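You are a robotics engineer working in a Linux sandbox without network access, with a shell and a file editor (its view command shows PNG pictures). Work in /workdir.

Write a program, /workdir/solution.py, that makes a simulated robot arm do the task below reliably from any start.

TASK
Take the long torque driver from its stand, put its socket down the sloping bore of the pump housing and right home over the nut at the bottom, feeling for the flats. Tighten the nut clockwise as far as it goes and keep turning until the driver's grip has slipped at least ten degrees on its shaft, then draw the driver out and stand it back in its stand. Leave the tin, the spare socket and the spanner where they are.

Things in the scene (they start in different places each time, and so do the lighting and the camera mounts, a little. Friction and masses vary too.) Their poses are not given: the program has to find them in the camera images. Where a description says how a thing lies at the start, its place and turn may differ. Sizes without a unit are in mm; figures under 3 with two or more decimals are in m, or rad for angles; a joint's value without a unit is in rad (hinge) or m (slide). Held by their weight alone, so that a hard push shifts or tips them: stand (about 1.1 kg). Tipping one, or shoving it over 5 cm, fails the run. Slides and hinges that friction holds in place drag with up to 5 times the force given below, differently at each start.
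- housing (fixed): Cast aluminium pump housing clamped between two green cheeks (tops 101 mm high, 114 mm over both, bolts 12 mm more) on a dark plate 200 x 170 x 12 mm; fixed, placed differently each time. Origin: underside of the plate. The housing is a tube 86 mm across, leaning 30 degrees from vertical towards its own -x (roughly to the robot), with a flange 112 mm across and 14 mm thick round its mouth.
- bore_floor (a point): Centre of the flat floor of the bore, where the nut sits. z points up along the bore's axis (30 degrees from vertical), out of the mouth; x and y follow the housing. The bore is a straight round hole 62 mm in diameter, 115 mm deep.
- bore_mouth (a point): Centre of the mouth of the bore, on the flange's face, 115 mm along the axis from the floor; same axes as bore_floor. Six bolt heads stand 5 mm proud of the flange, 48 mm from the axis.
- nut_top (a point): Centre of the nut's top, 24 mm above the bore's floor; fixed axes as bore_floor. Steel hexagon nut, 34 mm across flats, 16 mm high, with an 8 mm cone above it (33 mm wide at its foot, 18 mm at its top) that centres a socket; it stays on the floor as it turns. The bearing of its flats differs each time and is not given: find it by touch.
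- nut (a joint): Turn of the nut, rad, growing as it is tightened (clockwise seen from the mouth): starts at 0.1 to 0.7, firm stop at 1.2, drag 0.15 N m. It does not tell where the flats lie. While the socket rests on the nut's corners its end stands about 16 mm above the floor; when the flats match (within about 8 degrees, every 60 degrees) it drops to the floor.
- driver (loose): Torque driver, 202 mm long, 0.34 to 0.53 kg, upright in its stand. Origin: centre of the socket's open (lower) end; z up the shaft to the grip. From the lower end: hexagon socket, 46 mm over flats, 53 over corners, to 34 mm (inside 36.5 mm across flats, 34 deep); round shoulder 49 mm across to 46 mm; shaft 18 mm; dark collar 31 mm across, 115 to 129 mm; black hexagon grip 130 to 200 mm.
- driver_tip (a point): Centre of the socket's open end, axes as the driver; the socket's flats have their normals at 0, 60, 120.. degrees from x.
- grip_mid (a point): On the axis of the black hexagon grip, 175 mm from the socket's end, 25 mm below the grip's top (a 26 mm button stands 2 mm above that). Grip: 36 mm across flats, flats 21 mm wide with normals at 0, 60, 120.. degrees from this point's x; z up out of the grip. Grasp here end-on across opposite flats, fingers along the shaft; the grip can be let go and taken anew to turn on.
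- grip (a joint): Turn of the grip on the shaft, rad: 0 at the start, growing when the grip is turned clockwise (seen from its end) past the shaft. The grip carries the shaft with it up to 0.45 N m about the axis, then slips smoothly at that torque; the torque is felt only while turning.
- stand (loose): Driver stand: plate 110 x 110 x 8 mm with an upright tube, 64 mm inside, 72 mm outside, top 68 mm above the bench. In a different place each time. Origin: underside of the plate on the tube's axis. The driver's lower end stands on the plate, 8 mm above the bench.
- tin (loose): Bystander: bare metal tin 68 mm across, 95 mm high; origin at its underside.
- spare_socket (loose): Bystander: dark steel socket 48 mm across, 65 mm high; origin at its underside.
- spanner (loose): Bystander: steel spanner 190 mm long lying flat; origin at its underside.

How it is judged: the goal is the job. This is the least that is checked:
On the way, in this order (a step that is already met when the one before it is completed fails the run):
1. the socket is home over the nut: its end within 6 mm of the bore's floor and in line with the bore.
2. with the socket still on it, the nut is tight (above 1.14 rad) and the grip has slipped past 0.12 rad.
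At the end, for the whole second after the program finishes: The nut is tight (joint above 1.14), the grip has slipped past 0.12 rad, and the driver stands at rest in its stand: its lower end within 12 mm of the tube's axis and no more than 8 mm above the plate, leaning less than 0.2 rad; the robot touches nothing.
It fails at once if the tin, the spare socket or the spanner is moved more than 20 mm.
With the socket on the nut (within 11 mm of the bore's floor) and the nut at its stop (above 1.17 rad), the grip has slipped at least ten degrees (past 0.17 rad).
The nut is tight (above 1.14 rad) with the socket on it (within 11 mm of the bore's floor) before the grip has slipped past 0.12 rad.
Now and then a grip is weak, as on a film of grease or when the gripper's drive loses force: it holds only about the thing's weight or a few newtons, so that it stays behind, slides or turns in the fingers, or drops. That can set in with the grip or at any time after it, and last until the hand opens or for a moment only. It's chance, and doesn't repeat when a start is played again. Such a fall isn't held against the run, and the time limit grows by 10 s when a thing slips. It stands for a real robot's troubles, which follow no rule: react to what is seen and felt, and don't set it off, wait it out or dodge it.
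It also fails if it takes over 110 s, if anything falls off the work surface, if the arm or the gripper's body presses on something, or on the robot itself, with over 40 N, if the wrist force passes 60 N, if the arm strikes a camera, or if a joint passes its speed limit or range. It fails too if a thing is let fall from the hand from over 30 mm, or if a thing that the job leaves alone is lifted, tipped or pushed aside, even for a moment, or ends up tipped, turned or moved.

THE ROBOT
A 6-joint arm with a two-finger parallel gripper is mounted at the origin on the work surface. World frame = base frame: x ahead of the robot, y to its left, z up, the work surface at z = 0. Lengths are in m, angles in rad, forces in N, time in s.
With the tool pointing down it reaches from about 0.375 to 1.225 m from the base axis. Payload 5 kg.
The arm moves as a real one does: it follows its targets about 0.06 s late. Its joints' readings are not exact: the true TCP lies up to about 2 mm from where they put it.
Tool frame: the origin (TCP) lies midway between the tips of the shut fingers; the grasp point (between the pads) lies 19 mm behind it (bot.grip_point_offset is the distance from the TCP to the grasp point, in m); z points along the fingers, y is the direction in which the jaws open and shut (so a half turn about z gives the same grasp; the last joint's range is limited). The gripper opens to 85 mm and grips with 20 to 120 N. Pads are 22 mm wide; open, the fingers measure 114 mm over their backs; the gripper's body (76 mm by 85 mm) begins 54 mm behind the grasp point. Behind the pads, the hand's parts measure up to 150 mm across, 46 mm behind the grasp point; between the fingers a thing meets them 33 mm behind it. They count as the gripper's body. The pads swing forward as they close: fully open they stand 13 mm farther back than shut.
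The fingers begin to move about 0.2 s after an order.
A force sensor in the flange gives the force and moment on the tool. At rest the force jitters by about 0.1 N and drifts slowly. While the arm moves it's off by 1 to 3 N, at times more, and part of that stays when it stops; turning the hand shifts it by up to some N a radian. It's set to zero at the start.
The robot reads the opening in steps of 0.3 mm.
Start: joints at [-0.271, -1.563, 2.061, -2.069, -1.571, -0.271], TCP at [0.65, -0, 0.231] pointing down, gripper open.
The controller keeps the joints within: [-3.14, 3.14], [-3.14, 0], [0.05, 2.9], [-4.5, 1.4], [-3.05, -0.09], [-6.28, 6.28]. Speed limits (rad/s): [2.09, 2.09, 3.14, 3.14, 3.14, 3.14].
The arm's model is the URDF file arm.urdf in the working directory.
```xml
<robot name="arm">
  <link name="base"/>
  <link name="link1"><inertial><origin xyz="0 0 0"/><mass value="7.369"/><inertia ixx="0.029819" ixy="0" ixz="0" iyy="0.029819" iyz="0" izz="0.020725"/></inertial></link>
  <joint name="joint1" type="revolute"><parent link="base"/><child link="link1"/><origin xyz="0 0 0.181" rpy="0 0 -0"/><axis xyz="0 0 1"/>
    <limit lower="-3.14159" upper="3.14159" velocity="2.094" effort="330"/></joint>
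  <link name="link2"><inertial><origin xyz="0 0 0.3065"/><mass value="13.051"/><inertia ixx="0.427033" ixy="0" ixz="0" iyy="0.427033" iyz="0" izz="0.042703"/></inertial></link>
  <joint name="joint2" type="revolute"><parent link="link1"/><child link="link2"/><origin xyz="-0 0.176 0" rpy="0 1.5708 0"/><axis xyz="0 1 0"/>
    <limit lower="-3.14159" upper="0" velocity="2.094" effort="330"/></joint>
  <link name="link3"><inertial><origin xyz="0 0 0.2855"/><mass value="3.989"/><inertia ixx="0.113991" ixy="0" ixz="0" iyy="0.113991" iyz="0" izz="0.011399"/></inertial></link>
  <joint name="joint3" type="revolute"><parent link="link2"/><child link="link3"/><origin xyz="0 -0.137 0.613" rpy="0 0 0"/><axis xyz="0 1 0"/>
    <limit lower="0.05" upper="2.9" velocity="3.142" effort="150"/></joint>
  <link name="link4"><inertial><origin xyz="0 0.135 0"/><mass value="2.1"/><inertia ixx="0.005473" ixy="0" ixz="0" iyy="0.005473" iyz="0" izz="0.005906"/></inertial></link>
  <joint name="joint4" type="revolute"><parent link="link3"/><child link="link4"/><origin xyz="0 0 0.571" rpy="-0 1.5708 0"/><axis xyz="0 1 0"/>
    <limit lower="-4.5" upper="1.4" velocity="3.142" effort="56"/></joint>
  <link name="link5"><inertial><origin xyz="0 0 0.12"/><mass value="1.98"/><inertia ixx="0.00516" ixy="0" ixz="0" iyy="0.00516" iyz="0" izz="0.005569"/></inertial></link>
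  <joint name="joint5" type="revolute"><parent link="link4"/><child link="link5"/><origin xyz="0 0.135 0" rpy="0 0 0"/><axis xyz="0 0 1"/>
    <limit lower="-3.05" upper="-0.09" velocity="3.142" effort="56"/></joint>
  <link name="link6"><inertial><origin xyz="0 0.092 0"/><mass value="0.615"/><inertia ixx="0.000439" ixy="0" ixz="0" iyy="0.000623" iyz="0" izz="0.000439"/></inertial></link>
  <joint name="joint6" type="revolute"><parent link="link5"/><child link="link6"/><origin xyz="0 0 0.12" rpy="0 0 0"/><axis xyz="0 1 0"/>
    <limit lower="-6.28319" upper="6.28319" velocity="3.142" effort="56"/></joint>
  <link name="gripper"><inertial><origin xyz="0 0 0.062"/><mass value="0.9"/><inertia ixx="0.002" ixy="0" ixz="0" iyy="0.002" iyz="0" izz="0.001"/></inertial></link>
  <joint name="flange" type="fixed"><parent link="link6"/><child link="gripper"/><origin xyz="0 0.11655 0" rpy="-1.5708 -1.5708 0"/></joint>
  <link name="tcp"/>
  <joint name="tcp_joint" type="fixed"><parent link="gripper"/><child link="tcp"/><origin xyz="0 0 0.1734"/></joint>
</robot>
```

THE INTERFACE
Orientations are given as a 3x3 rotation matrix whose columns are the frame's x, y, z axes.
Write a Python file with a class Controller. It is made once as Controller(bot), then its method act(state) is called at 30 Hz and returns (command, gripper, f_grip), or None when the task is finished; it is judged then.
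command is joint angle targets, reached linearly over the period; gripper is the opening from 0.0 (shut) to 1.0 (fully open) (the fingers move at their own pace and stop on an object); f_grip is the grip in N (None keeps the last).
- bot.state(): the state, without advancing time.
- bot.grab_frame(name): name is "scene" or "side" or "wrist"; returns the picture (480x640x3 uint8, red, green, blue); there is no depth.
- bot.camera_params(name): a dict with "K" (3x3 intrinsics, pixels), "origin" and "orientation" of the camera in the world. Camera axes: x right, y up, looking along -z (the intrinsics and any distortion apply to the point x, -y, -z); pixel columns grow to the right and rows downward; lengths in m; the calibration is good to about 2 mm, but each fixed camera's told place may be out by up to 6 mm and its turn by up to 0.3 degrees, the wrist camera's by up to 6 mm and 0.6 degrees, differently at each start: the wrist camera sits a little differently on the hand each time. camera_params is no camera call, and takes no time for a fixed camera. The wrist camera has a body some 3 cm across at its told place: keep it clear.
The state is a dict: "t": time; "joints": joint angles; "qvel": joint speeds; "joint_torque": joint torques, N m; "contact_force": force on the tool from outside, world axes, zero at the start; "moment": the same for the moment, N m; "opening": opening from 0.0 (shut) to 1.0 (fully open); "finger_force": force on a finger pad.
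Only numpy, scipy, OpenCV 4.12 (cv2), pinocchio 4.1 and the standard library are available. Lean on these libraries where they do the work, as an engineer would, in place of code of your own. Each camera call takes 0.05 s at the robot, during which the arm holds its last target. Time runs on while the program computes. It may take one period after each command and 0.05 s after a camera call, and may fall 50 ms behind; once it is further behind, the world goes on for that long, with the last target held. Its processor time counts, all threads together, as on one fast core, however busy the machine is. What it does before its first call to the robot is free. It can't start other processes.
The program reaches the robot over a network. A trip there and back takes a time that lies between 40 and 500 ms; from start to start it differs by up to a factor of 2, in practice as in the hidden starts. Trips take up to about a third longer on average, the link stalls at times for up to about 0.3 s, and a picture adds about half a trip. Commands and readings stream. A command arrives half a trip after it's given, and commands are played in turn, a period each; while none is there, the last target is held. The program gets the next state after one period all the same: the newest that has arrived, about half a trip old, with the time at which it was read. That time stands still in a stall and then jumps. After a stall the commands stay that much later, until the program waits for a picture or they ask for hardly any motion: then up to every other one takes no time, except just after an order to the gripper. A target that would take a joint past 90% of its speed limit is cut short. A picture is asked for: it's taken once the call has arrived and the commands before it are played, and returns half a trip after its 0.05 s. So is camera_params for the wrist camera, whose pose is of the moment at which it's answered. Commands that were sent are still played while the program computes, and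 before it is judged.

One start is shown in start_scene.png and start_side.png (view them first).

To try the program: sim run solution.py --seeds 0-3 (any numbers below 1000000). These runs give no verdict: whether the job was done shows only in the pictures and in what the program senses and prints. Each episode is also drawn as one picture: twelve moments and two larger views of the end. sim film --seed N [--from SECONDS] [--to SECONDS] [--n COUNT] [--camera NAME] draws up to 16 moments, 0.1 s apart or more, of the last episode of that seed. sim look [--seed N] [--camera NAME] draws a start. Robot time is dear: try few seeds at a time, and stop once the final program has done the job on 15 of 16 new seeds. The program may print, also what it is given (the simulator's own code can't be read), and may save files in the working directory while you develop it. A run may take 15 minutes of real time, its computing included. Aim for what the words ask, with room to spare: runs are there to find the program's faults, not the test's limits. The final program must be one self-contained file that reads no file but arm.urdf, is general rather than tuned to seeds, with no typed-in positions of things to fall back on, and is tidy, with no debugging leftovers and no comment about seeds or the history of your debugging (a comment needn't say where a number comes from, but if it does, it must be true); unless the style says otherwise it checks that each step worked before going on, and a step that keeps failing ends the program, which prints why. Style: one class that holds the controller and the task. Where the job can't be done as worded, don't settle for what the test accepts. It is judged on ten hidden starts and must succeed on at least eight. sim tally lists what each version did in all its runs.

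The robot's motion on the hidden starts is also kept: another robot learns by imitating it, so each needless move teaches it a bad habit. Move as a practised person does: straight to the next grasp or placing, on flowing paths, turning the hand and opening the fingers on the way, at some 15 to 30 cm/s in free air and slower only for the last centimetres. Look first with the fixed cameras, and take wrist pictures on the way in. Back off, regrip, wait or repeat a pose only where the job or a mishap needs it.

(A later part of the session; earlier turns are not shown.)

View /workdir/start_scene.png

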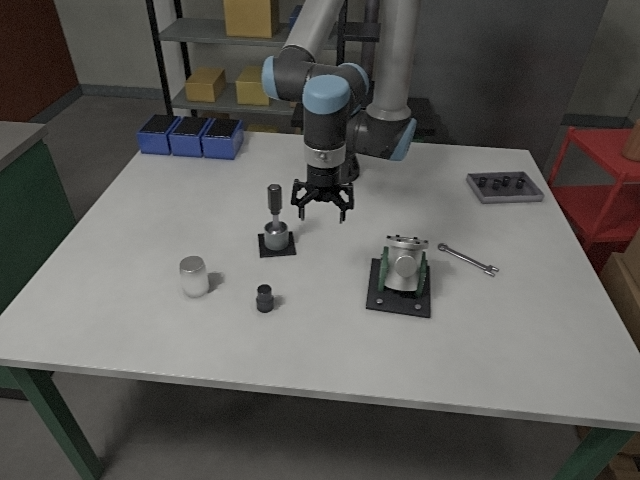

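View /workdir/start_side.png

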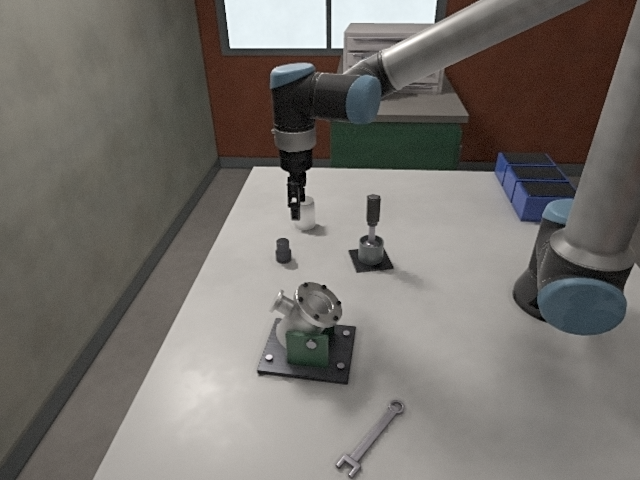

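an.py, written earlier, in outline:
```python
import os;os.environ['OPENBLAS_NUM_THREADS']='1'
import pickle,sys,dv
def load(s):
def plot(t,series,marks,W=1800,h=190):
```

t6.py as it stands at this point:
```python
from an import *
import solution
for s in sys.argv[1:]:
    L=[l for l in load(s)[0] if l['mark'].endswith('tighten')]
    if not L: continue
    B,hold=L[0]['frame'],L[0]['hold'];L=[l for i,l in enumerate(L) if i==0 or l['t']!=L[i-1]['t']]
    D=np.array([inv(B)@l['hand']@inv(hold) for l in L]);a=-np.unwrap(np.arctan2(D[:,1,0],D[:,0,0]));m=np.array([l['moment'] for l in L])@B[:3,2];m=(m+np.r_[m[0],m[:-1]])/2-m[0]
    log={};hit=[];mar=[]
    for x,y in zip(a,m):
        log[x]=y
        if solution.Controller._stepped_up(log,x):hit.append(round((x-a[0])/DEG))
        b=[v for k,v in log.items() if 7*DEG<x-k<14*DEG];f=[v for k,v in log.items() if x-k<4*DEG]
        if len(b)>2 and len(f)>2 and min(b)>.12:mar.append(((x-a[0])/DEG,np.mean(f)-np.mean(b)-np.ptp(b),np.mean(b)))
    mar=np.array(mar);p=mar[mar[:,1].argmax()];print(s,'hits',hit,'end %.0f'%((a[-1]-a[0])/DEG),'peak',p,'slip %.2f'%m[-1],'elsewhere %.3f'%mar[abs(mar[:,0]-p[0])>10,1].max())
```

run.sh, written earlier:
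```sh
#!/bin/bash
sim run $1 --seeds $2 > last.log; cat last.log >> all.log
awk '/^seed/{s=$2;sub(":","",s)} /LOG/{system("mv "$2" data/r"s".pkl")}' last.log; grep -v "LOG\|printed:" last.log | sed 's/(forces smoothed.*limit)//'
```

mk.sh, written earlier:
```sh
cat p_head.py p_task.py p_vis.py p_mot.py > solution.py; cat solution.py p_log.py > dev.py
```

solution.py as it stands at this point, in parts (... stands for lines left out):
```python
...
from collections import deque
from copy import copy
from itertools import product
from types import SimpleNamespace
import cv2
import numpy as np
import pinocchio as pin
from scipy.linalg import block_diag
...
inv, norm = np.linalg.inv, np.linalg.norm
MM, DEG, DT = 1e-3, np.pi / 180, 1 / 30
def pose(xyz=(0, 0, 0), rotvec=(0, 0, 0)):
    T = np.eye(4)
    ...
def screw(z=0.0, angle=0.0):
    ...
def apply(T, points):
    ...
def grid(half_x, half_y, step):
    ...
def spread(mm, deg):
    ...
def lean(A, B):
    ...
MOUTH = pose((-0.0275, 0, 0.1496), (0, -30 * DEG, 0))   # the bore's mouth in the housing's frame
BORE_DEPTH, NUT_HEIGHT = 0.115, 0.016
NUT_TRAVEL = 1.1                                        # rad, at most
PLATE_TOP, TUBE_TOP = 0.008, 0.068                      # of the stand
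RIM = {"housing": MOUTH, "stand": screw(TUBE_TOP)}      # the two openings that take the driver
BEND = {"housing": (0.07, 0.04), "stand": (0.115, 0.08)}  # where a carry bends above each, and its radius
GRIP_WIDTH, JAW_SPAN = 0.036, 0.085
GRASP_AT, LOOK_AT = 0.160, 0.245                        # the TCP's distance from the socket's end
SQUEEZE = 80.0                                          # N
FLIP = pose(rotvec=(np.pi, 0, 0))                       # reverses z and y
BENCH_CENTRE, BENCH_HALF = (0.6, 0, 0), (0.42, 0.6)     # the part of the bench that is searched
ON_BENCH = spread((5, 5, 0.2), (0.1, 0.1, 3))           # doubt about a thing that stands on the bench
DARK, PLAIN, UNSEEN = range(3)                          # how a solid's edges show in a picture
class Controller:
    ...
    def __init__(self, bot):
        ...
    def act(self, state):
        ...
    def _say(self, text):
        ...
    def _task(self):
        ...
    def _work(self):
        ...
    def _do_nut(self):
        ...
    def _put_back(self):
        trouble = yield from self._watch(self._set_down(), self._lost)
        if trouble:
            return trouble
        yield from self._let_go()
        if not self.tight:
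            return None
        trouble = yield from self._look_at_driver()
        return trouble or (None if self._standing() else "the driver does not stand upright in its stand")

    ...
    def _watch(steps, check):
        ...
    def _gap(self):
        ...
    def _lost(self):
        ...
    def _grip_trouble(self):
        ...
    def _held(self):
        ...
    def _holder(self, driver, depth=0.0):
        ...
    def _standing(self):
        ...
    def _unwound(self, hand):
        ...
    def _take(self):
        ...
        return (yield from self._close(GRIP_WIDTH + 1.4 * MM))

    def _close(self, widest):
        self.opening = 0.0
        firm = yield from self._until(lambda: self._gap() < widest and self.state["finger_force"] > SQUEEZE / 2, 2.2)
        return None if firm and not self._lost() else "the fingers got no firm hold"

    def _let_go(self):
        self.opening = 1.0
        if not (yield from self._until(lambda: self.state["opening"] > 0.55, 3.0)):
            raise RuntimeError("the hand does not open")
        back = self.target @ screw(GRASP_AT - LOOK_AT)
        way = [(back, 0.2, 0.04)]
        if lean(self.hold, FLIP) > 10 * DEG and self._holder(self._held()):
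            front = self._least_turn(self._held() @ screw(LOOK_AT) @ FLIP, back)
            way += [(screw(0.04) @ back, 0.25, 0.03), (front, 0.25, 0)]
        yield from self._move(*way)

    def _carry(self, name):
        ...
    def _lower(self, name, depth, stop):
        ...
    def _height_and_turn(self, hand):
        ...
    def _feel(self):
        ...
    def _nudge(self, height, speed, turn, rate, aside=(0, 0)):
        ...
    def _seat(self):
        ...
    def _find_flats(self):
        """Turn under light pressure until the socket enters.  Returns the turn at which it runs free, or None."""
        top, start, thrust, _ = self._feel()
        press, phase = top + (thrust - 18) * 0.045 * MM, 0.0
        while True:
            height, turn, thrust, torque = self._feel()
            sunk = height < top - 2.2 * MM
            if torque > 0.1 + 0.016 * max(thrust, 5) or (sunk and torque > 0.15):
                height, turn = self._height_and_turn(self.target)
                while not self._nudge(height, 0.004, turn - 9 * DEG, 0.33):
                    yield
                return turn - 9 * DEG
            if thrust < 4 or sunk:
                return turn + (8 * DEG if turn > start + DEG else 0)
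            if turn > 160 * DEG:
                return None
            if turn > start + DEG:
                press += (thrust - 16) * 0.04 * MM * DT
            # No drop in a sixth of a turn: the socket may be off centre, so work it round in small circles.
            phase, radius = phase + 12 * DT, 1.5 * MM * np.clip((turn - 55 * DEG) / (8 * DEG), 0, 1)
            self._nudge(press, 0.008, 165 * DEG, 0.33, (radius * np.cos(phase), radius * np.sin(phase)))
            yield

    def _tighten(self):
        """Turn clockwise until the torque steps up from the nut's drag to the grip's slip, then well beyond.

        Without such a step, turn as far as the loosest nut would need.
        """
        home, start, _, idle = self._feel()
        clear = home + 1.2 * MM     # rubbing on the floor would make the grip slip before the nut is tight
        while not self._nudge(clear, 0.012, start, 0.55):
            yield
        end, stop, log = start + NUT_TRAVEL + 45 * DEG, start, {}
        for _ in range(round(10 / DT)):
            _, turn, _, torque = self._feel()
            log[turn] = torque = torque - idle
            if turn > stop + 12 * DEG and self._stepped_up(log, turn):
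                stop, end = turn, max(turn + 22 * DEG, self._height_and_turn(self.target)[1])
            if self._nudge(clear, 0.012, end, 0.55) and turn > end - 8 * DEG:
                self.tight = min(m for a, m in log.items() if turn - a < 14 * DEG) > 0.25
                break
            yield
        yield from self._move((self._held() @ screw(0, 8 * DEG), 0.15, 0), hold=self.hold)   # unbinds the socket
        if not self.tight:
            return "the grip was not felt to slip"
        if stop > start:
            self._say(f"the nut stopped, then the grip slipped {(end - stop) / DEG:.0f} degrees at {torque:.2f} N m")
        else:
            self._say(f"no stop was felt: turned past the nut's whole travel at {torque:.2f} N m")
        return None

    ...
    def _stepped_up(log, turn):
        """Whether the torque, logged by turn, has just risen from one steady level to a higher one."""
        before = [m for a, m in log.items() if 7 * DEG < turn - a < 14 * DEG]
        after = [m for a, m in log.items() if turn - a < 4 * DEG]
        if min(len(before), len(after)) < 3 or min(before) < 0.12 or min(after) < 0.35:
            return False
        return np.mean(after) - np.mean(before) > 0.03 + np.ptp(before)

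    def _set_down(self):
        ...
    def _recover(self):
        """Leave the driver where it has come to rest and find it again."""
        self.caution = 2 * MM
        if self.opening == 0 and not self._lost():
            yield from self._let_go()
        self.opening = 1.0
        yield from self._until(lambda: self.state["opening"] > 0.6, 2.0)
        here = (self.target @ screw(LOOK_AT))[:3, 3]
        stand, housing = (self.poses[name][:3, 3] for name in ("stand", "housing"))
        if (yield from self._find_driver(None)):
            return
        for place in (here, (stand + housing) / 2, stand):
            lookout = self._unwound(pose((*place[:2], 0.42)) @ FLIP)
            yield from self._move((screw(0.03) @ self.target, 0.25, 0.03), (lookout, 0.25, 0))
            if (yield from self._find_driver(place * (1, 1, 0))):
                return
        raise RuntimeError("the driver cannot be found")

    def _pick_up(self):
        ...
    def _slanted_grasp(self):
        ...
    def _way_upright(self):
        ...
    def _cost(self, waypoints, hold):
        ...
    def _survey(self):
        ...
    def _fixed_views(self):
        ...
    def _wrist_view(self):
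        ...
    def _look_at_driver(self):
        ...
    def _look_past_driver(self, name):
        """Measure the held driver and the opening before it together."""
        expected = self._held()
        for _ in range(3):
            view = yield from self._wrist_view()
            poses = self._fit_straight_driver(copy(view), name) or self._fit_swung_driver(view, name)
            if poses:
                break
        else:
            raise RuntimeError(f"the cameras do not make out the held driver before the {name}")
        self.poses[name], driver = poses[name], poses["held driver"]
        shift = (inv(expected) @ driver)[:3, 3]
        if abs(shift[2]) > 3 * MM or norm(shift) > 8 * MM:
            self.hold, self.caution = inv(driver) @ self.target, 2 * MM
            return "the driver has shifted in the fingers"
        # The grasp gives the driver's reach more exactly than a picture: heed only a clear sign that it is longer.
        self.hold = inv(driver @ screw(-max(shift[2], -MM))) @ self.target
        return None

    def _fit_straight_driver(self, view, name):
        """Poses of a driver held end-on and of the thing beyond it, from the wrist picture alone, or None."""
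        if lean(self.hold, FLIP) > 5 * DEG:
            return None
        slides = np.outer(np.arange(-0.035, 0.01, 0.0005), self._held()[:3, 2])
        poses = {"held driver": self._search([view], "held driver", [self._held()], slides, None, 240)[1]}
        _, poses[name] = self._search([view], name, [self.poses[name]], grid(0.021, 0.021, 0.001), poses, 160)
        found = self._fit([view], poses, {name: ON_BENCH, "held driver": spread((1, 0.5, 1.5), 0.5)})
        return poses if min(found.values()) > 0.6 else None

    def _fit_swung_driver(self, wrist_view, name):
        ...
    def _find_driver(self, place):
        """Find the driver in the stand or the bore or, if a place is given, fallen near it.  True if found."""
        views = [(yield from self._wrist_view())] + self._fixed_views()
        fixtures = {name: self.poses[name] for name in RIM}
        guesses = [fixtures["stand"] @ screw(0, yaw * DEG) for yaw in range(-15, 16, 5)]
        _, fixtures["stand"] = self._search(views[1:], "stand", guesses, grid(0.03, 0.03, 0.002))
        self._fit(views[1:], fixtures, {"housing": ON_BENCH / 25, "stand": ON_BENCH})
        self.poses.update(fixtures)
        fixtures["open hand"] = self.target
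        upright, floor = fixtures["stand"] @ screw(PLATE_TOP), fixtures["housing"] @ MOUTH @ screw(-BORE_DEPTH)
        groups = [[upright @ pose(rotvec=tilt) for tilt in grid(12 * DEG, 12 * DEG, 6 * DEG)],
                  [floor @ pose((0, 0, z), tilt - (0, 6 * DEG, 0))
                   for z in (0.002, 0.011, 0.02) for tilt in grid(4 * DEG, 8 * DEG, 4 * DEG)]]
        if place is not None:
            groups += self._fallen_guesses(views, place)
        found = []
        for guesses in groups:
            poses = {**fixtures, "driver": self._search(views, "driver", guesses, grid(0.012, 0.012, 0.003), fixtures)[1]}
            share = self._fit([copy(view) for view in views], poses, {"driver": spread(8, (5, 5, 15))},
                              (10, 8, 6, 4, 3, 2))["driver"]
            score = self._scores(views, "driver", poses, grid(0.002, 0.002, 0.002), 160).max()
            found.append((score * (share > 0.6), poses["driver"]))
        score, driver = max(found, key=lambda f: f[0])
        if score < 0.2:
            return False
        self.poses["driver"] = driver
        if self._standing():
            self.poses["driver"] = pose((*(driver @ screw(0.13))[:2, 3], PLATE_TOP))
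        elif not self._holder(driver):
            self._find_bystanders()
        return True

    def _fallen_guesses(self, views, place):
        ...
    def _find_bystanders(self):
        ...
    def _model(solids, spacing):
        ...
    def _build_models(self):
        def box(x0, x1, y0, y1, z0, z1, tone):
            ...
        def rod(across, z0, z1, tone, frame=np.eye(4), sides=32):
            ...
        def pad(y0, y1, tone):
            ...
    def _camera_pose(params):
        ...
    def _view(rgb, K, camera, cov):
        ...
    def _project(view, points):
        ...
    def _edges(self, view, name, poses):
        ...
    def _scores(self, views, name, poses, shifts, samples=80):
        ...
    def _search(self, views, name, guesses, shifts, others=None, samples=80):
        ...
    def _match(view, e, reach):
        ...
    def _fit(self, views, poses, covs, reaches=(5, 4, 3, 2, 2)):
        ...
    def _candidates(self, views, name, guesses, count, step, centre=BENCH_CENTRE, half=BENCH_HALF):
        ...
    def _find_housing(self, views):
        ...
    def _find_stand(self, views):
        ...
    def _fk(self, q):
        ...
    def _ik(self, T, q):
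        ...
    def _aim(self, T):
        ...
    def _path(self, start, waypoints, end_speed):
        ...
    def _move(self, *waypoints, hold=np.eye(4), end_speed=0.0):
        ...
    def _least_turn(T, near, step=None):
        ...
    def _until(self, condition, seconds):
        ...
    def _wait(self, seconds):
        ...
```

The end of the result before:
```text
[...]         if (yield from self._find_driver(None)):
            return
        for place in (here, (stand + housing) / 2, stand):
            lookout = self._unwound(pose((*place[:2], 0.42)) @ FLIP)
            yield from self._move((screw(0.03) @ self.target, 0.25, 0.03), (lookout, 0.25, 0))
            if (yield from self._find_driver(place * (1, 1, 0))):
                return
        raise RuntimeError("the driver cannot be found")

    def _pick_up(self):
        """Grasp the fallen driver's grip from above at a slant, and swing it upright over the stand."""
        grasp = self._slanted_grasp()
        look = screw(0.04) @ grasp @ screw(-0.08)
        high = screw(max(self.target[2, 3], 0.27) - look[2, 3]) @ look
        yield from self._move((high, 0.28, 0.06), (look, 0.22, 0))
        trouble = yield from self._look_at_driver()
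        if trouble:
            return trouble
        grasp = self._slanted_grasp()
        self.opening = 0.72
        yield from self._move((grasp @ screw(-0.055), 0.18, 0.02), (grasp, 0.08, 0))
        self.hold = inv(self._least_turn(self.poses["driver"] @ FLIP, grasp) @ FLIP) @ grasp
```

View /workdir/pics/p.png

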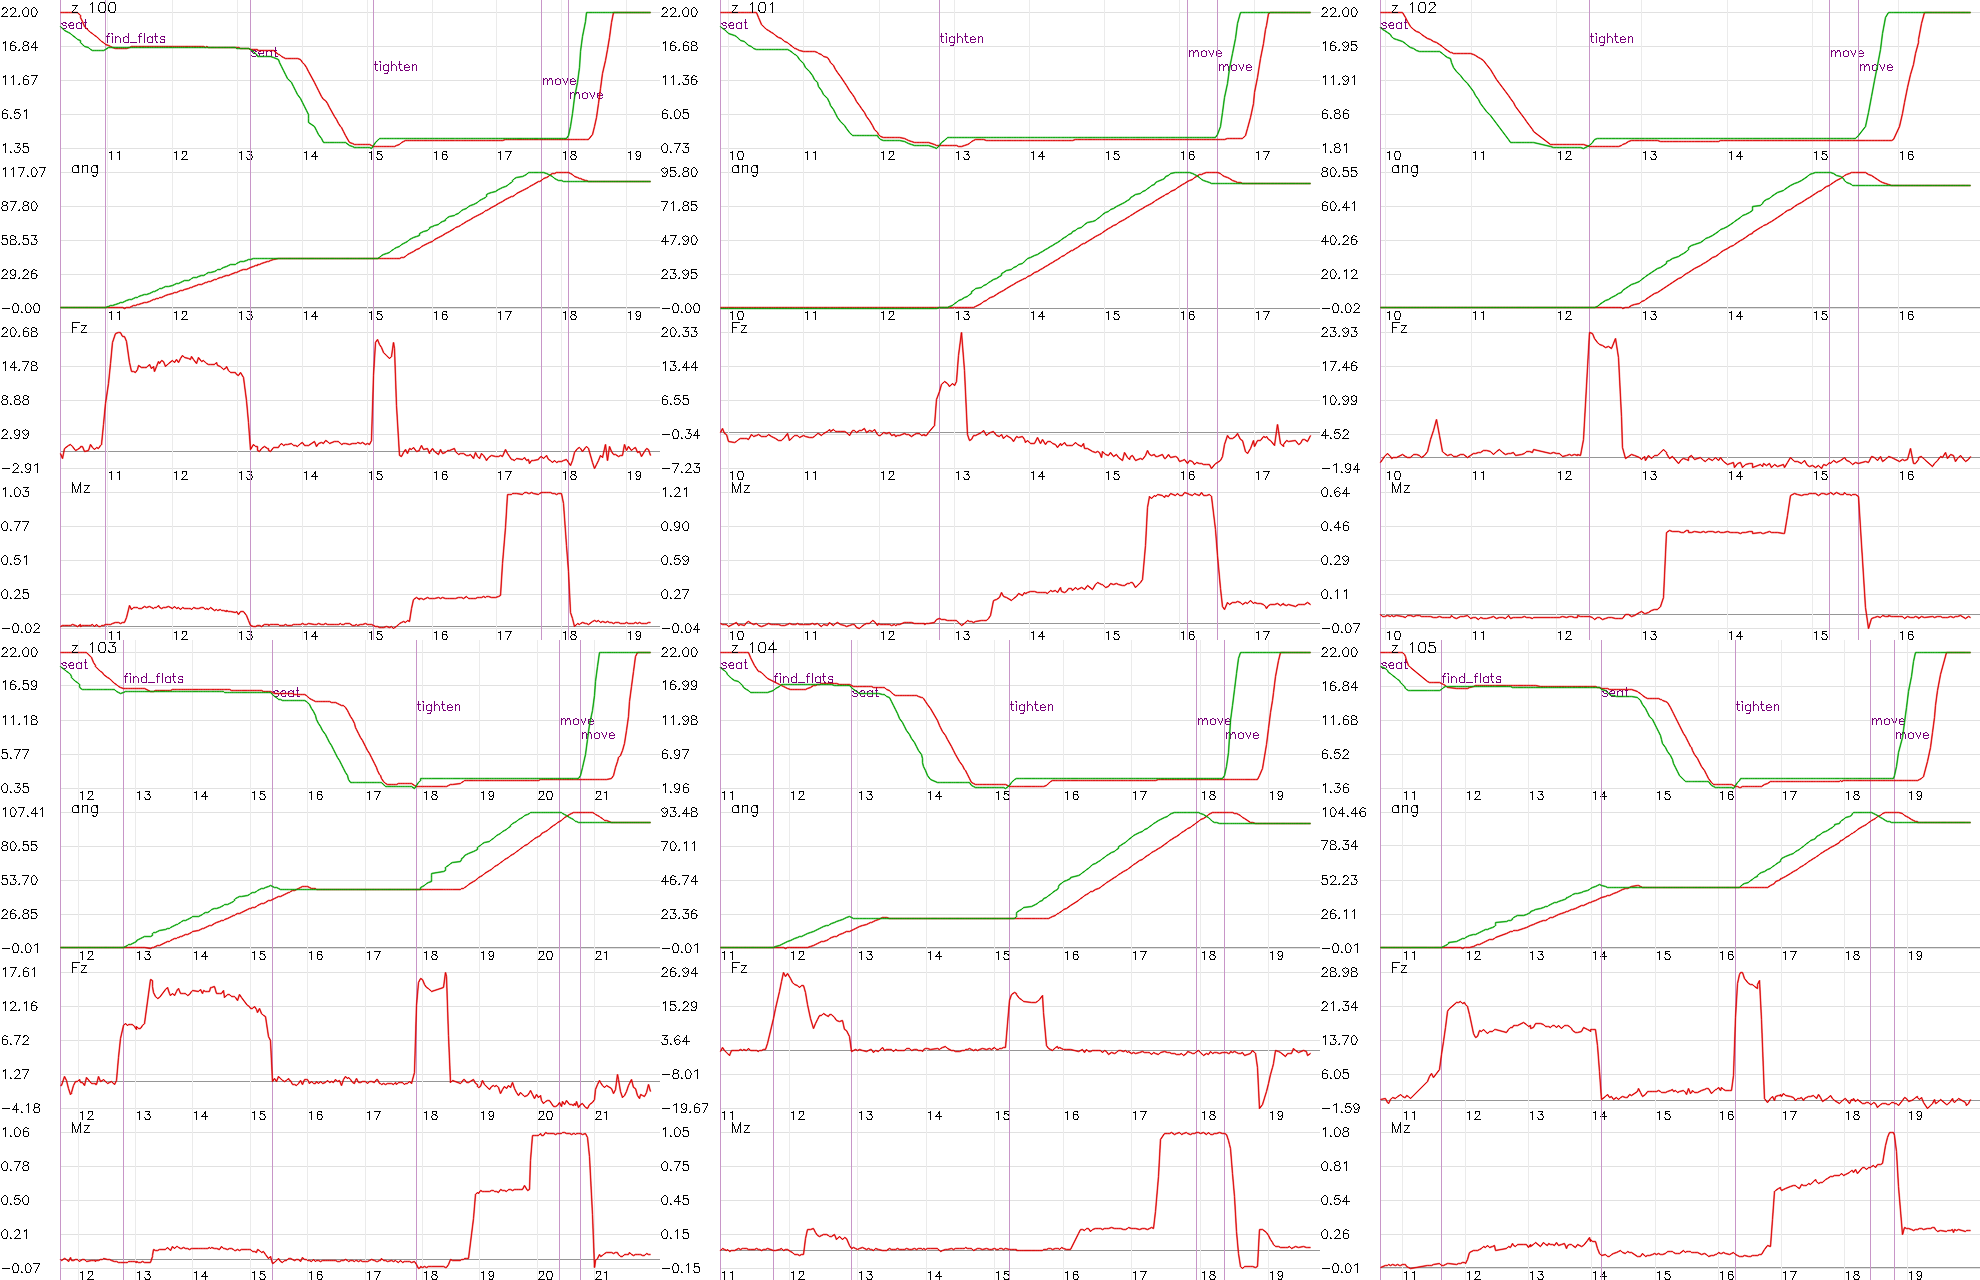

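```bash
cd /workdir; cat > un.py <<'E'
from an import *
for s in sys.argv[1:]:
    L=load(s)[0];I=[i for i,l in enumerate(L) if l['mark'].endswith('tighten')]
    if not I: continue
    L=L[I[-1]:I[-1]+90];B,hold=L[0]['frame'],L[0]['hold']
    D=np.array([inv(B)@l['hand']@inv(hold) for l in L]);a=-np.unwrap(np.arctan2(D[:,1,0],D[:,0,0]))/DEG;z=D[:,2,3]*1e3
    m=np.array([l['moment'] for l in L])@B[:3,2];f=np.array([l['contact_force'] for l in L])@B[:3,2];fr=(z>22)&(z<100);m-=np.median(m[fr]);f-=np.median(f[fr])
    n=np.argmax(z>22);i=np.flatnonzero(a[:n]>a[:n].max()-.05)[-1];j=np.argmax(z>z[0]+.3);b=a[i]-a[i:j]
    print(s,'torque at back 0..8deg',np.interp(range(9),b,m[i:j]) if j>i else None,'back %.1f'%(a[i]-a[n]),'min M %.2f'%m[:n].min(),'pull %.0f'%f[:n].min())
E
python3 un.py 9 10 11 14 16 17 18 19 20 21 22 10{0..7}; python3 t6.py 14 16 17 18 20 21 22 10{0..7}
```

```text
9 torque at back 0..8deg [ 0.66 -0.06 -0.03 -0.02 -0.02 -0.01  0.01  0.01  0.  ] back 7.9 min M -0.09 pull -1
10 torque at back 0..8deg [ 0.53 -0.06 -0.01 -0.01  0.   -0.    0.    0.01 -0.01] back 7.9 min M -0.06 pull -3
11 torque at back 0..8deg [ 0.98  0.05 -0.03 -0.01 -0.    0.    0.    0.    0.01] back 8.0 min M -0.04 pull -2
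14 torque at back 0..8deg [ 1.    0.16 -0.04 -0.02 -0.   -0.   -0.   -0.    0.01] back 7.9 min M -0.05 pull -5
16 torque at back 0..8deg [ 0.98  0.17 -0.1  -0.02 -0.   -0.    0.01  0.    0.01] back 7.9 min M -0.13 pull -1
17 torque at back 0..8deg [ 0.94  0.32 -0.12 -0.06 -0.02 -0.01  0.    0.01  0.01] back 7.9 min M -0.16 pull -2
18 torque at back 0..8deg [ 0.99  0.02  0.01  0.01 -0.   -0.01 -0.01  0.01  0.01] back 8.0 min M -0.01 pull -2
19 torque at back 0..8deg [ 0.77 -0.01 -0.02 -0.    0.01  0.01  0.01  0.   -0.  ] back 8.0 min M -0.05 pull -1
20 torque at back 0..8deg [ 1.    0.11 -0.05 -0.06 -0.04 -0.04 -0.03 -0.02 -0.01] back 8.0 min M -0.08 pull -5
21 torque at back 0..8deg [ 0.98  0.14  0.02  0.01 -0.01 -0.    0.   -0.    0.  ] back 7.9 min M -0.01 pull -1
22 torque at back 0..8deg [ 0.58 -0.04  0.    0.    0.01  0.02  0.   -0.01  0.02] back 8.0 min M -0.07 pull -0
100 torque at back 0..8deg [ 1.    0.29  0.06  0.   -0.01 -0.01 -0.   -0.   -0.01] back 7.9 min M -0.02 pull -3
101 torque at back 0..8deg [ 0.98  0.26 -0.01 -0.04  0.01 -0.    0.01  0.02 -0.  ] back 7.9 min M -0.05 pull -5
102 torque at back 0..8deg [ 0.63 -0.02 -0.01 -0.01  0.    0.    0.01  0.    0.  ] back 8.0 min M -0.06 pull -1
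103 torque at back 0..8deg [ 0.97 -0.1  -0.04 -0.01 -0.   -0.01  0.    0.02  0.02] back 7.9 min M -0.10 pull -3
104 torque at back 0..8deg [ 0.91  0.26 -0.1  -0.17 -0.17 -0.17 -0.17 -0.16 -0.17] back 7.9 min M -0.18 pull -19
105 torque at back 0..8deg [0.75 0.12 0.   0.02 0.01 0.01 0.   0.   0.01] back 7.9 min M -0.03 pull -2
106 torque at back 0..8deg [ 0.89  0.16 -0.12 -0.05 -0.01  0.01 -0.    0.   -0.  ] back 7.9 min M -0.14 pull -3
107 torque at back 0..8deg [ 1.01  0.1  -0.04  0.01  0.01  0.03  0.04  0.01  0.01] back 7.9 min M -0.04 pull -4
14 hits [46, 48, 49, 50, 51] end 59 peak [47.79  0.7   0.29] slip 1.00 elsewhere 0.001
16 hits [51, 52, 53, 54, 55, 56, 57] end 65 peak [53.82  0.72  0.26] slip 1.01 elsewhere -0.005
17 hits [38, 39, 40, 41, 43, 44, 45] end 52 peak [39.9   0.78  0.16] slip 0.96 elsewhere -0.014
18 hits [39, 40, 41, 43, 44, 45, 46, 47, 47] end 53 peak [45.15  0.57  0.46] slip 1.04 elsewhere -0.003
20 hits [67, 69, 70, 71, 72] end 81 peak [69.6   0.65  0.21] slip 0.86 elsewhere -0.015
21 hits [71, 72, 73, 74, 75, 76] end 85 peak [75.34  0.69  0.27] slip 0.99 elsewhere 0.004
22 hits [62, 62, 64, 65, 66, 67, 68] end 75 peak [66.98  0.14  0.51] slip 0.68 elsewhere 0.005
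100 hits [52, 53, 54, 54, 55] end 66 peak [55.41  0.79  0.22] slip 1.02 elsewhere 0.001
101 hits [75, 75, 76, 78, 79] end 88 peak [76.42  0.77  0.32] slip 1.15 elsewhere 0.030
102 hits [59, 60, 61, 62, 64, 65, 65] end 72 peak [63.54  0.19  0.44] slip 0.64 elsewhere -0.002
103 hits [39, 40, 40, 41, 43, 44, 44, 45] end 52 peak [43.59  0.43  0.63] slip 1.08 elsewhere -0.001
104 hits [51, 52, 53, 54, 55, 56, 58] end 65 peak [53.29  0.82  0.18] slip 1.02 elsewhere -0.007
105 hits [36] end 50 peak [35.99  0.03  0.58] slip 0.68 elsewhere 0.023
106 hits [66, 68, 69, 70, 70] end 80 peak [68.27  0.74  0.2 ] slip 0.94 elsewhere -0.011
107 hits [63, 64, 66, 67, 68, 69, 70, 71, 72, 73, 74] end 76 peak [73.27  0.2   0.94] slip 1.24 elsewhere 0.025
```

```bash
cd /workdir; python3 - <<'E'
s=open('p_task.py').read()
def rep(a,b):
    global s
    assert a in s,a
    s=s.replace(a,b)
rep('''        yield from self._move((self._held() @ screw(0, 8 * DEG), 0.15, 0), hold=self.hold)   # unbinds the socket
''','''        # Ease off only the elastic twist: a wedged socket would take the nut back with it.
        yield from self._move((self._held() @ screw(0, TWIST * np.clip(torque, 0.5, 1.2)), 0.05, 0), hold=self.hold)
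''')
rep("> 0.03 + np.ptp(before)","> 0.1 + np.ptp(before)")
rep('''has just risen from one steady level to a higher one."""''','''has just risen from a steady drag by more than the sensor drifts."""''')
rep('''                self.tight = min(m for a, m in log.items() if turn - a < 14 * DEG) > 0.25
''','''                peak, last = max(log.values()), min(m for a, m in log.items() if turn - a < 12 * DEG)
                self.tight = peak > 0.33 and last > 0.4 * peak
''')
rep('''                press += (thrust - 16) * 0.04 * MM * DT
''','''                press += (thrust - 16) * 0.04 * MM * DT
                drift = torque - np.clip(torque, 0, 0.014 * thrust)     # what rubbing cannot explain
                self.zero[1] += self.frame[:3, 2] * np.clip(drift, -0.1, 0.1) * DT
''')
rep("NUT_TRAVEL + 45 * DEG","NUT_TRAVEL + 42 * DEG")
rep('''        yield from self._until(lambda: self.state["opening"] > 0.6, 2.0)
''','')
rep('''            yield from self._let_go()
        self.opening = 1.0
''','''            yield from self._let_go()
        yield from self._open()
''')
rep('''    def _let_go(self):
        self.opening = 1.0
        if not (yield from self._until(lambda: self.state["opening"] > 0.55, 3.0)):
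            raise RuntimeError("the hand does not open")
''','''    def _open(self):
        self.opening = 1.0
        if not (yield from self._until(lambda: self.state["opening"] > 0.55, 3.0)):
            raise RuntimeError("the hand does not open")

    def _let_go(self):
        """Open the hand and draw it back to where it can see the driver."""
        yield from self._open()
''')
open('p_task.py','w').write(s)
s=open('p_head.py').read()
rep("FLIP = ","TWIST = 1.4 * DEG                                       # how far the hand winds up per N m\nFLIP = ")
open('p_head.py','w').write(s)
E
sh mk.sh; ./run.sh dev.py 104-107 | grep -v "fit \|drawn"; python3 un.py 10{4..7}; python3 t6.py 10{4..7}; awk 'length>120{print FILENAME":"FNR": "length}' solution.py
```

```text
seed 104: ran (27.95 s, 0.28 s of it while the program computed)
  peaks : {'wrist_N': 25.86, 'joint_speed': 0.39}
      flats [17.621 -0.006  8.342 -0.009] [17.063 12.293  2.977  0.042] 20
     15.2 s  the socket is home
     18.1 s  the nut stopped, then the grip slipped 22 degrees at 1.03 N m
     25.7 s  done: the nut is tight and the driver is back in its stand
seed 105: ran (28.94 s, 0.29 s of it while the program computed)
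  peaks : {'wrist_N': 26.92, 'joint_speed': 0.29}
      flats [17.152  0.005  8.316  0.008] [16.459 38.943 -0.094  0.069] 47
     16.3 s  the socket is home
     19.4 s  the nut stopped, then the grip slipped 22 degrees at 1.29 N m
     27.0 s  done: the nut is tight and the driver is back in its stand
seed 106: ran (25.16 s, 0.28 s of it while the program computed)
  peaks : {'wrist_N': 29.44, 'joint_speed': 0.27}
     12.6 s  the socket is home
     15.9 s  the nut stopped, then the grip slipped 22 degrees at 0.93 N m
     23.2 s  done: the nut is tight and the driver is back in its stand
seed 107: ran (27.14 s, 0.3 s of it while the program computed)
  peaks : {'wrist_N': 24.0, 'joint_speed': 0.3}
      flats [16.876  0.005  9.58  -0.001] [16.262 27.442  0.281  0.019] 35
     14.8 s  the socket is home
     18.1 s  the nut stopped, then the grip slipped 22 degrees at 1.24 N m
     25.2 s  done: the nut is tight and the driver is back in its stand
4 run
104 torque at back 0..8deg [0.95 0.27 0.14 0.14 0.14 0.14 0.14 0.14 0.14] back 1.4 min M 0.00 pull -28
105 torque at back 0..8deg [ 0.97 -0.03  0.04  0.04  0.04  0.04  0.04  0.04  0.04] back 1.6 min M -0.12 pull -17
106 torque at back 0..8deg [0.91 0.19 0.12 0.12 0.12 0.12 0.12 0.12 0.12] back 1.2 min M 0.01 pull -28
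107 torque at back 0..8deg [ 0.94 -0.    0.01  0.01  0.01  0.01  0.01  0.01  0.01] back 1.6 min M -0.07 pull -15
104 hits [51, 52, 53, 54, 55] end 65 peak [53.29  0.82  0.19] slip 1.03 elsewhere -0.010
105 hits [58, 59, 60, 61, 61, 62, 64, 66] end 72 peak [62.5   0.51  0.68] slip 1.27 elsewhere 0.032
106 hits [66, 67, 69, 70] end 80 peak [67.48  0.72  0.21] slip 0.94 elsewhere -0.009
107 hits [68, 69, 70, 71, 72, 73] end 82 peak [73.27  0.2   0.94] slip 1.26 elsewhere 0.025
solution.py:600: 122
solution.py:701: 123
solution.py:702: 121
```

```bash
cd /workdir; sed -i 's/TWIST = 1.4/TWIST = 1.8/' p_head.py; python3 - <<'E'
s=open('p_task.py').read()
s=s.replace("np.clip(torque, 0.5, 1.2)","np.clip(torque, 0.5, 1.0)")
s=s.replace('''            poses = {**fixtures, "driver": self._search(views, "driver", guesses, grid(0.012, 0.012, 0.003), fixtures)[1]}
''','''            _, driver = self._search(views, "driver", guesses, grid(0.012, 0.012, 0.003), fixtures)
            poses = {**fixtures, "driver": driver}
''')
open('p_task.py','w').write(s)
s=open('p_vis.py').read()
a=s.index('            "held driver"');b=s.index('            "tin"')
s=s[:a]+'''            # Seen along its length the grip can look pale, and the fingers hide its sides.
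            "held driver": steel + [rod(31, 115, 129, UNSEEN, sides=16),
                                    rod(36, 130, 199.5, PLAIN, screw(0, 30 * DEG), 6)]
                           + [part for s in (-1, 1) for part in (box(-12, 12, 18.5 * s, 45 * s, 160, 200, UNSEEN),
                                                                 box(-19, 19, 17 * s, 65 * s, 203, 230, UNSEEN))],
'''+s[b:]
open('p_vis.py','w').write(s)
E
sh mk.sh; awk 'length>120' solution.py; ./run.sh solution.py 200-207
```

```text
seed 200: ran (25.99 s, 0.37 s of it while the program computed)
  peaks : {'wrist_N': 19.81, 'joint_speed': 0.36}
     13.9 s  the socket is home
     16.3 s  the nut stopped, then the grip slipped 22 degrees at 0.90 N m
     23.9 s  done: the nut is tight and the driver is back in its stand
seed 201: ran (28.85 s, 0.32 s of it while the program computed)
  peaks : {'wrist_N': 23.38, 'joint_speed': 0.31}
     15.3 s  the socket is home
     19.3 s  the nut stopped, then the grip slipped 22 degrees at 1.06 N m
     26.8 s  done: the nut is tight and the driver is back in its stand
seed 202: ran (27.47 s, 0.38 s of it while the program computed)
  peaks : {'wrist_N': 31.42, 'joint_speed': 0.31}
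     15.1 s  the socket is home
     18.2 s  the nut stopped, then the grip slipped 22 degrees at 1.08 N m
     25.5 s  done: the nut is tight and the driver is back in its stand
seed 203: ran (23.42 s, 0.34 s of it while the program computed)
  peaks : {'wrist_N': 23.76, 'joint_speed': 0.29}
     11.9 s  the socket is home
     14.5 s  the nut stopped, then the grip slipped 22 degrees at 1.05 N m
     21.4 s  done: the nut is tight and the driver is back in its stand
seed 204: ran (29.67 s, 0.26 s of it while the program computed)
  peaks : {'wrist_N': 25.85, 'joint_speed': 0.4}
     15.0 s  the socket is home
     19.2 s  the nut stopped, then the grip slipped 22 degrees at 0.98 N m
     27.4 s  done: the nut is tight and the driver is back in its stand
seed 205: ran (30.47 s, 0.33 s of it while the program computed)
  peaks : {'wrist_N': 21.09, 'joint_speed': 0.26}
     17.4 s  the socket is home
     20.2 s  the nut stopped, then the grip slipped 22 degrees at 1.02 N m
     28.2 s  done: the nut is tight and the driver is back in its stand
seed 206: ran (28.17 s, 0.34 s of it while the program computed)
  peaks : {'wrist_N': 21.33, 'joint_speed': 0.33}
     15.2 s  the socket is home
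     18.8 s  the nut stopped, then the grip slipped 22 degrees at 0.90 N m
     26.2 s  done: the nut is tight and the driver is back in its stand
seed 207: ran (26.17 s, 0.34 s of it while the program computed)
  peaks : {'wrist_N': 20.86, 'joint_speed': 0.3}
     13.8 s  the socket is home
     16.9 s  the nut stopped, then the grip slipped 22 degrees at 1.05 N m
     24.1 s  done: the nut is tight and the driver is back in its stand
seed 200 drawn, picture: /workdir/pics/film_59_200.png
seed 201 drawn, picture: /workdir/pics/film_59_201.png
seed 202 drawn, picture: /workdir/pics/film_59_202.png
seed 203 drawn, picture: /workdir/pics/film_59_203.png
seed 204 drawn, picture: /workdir/pics/film_59_204.png
seed 205 drawn, picture: /workdir/pics/film_59_205.png
seed 206 drawn, picture: /workdir/pics/film_59_206.png
seed 207 drawn, picture: /workdir/pics/film_59_207.png
8 run
```

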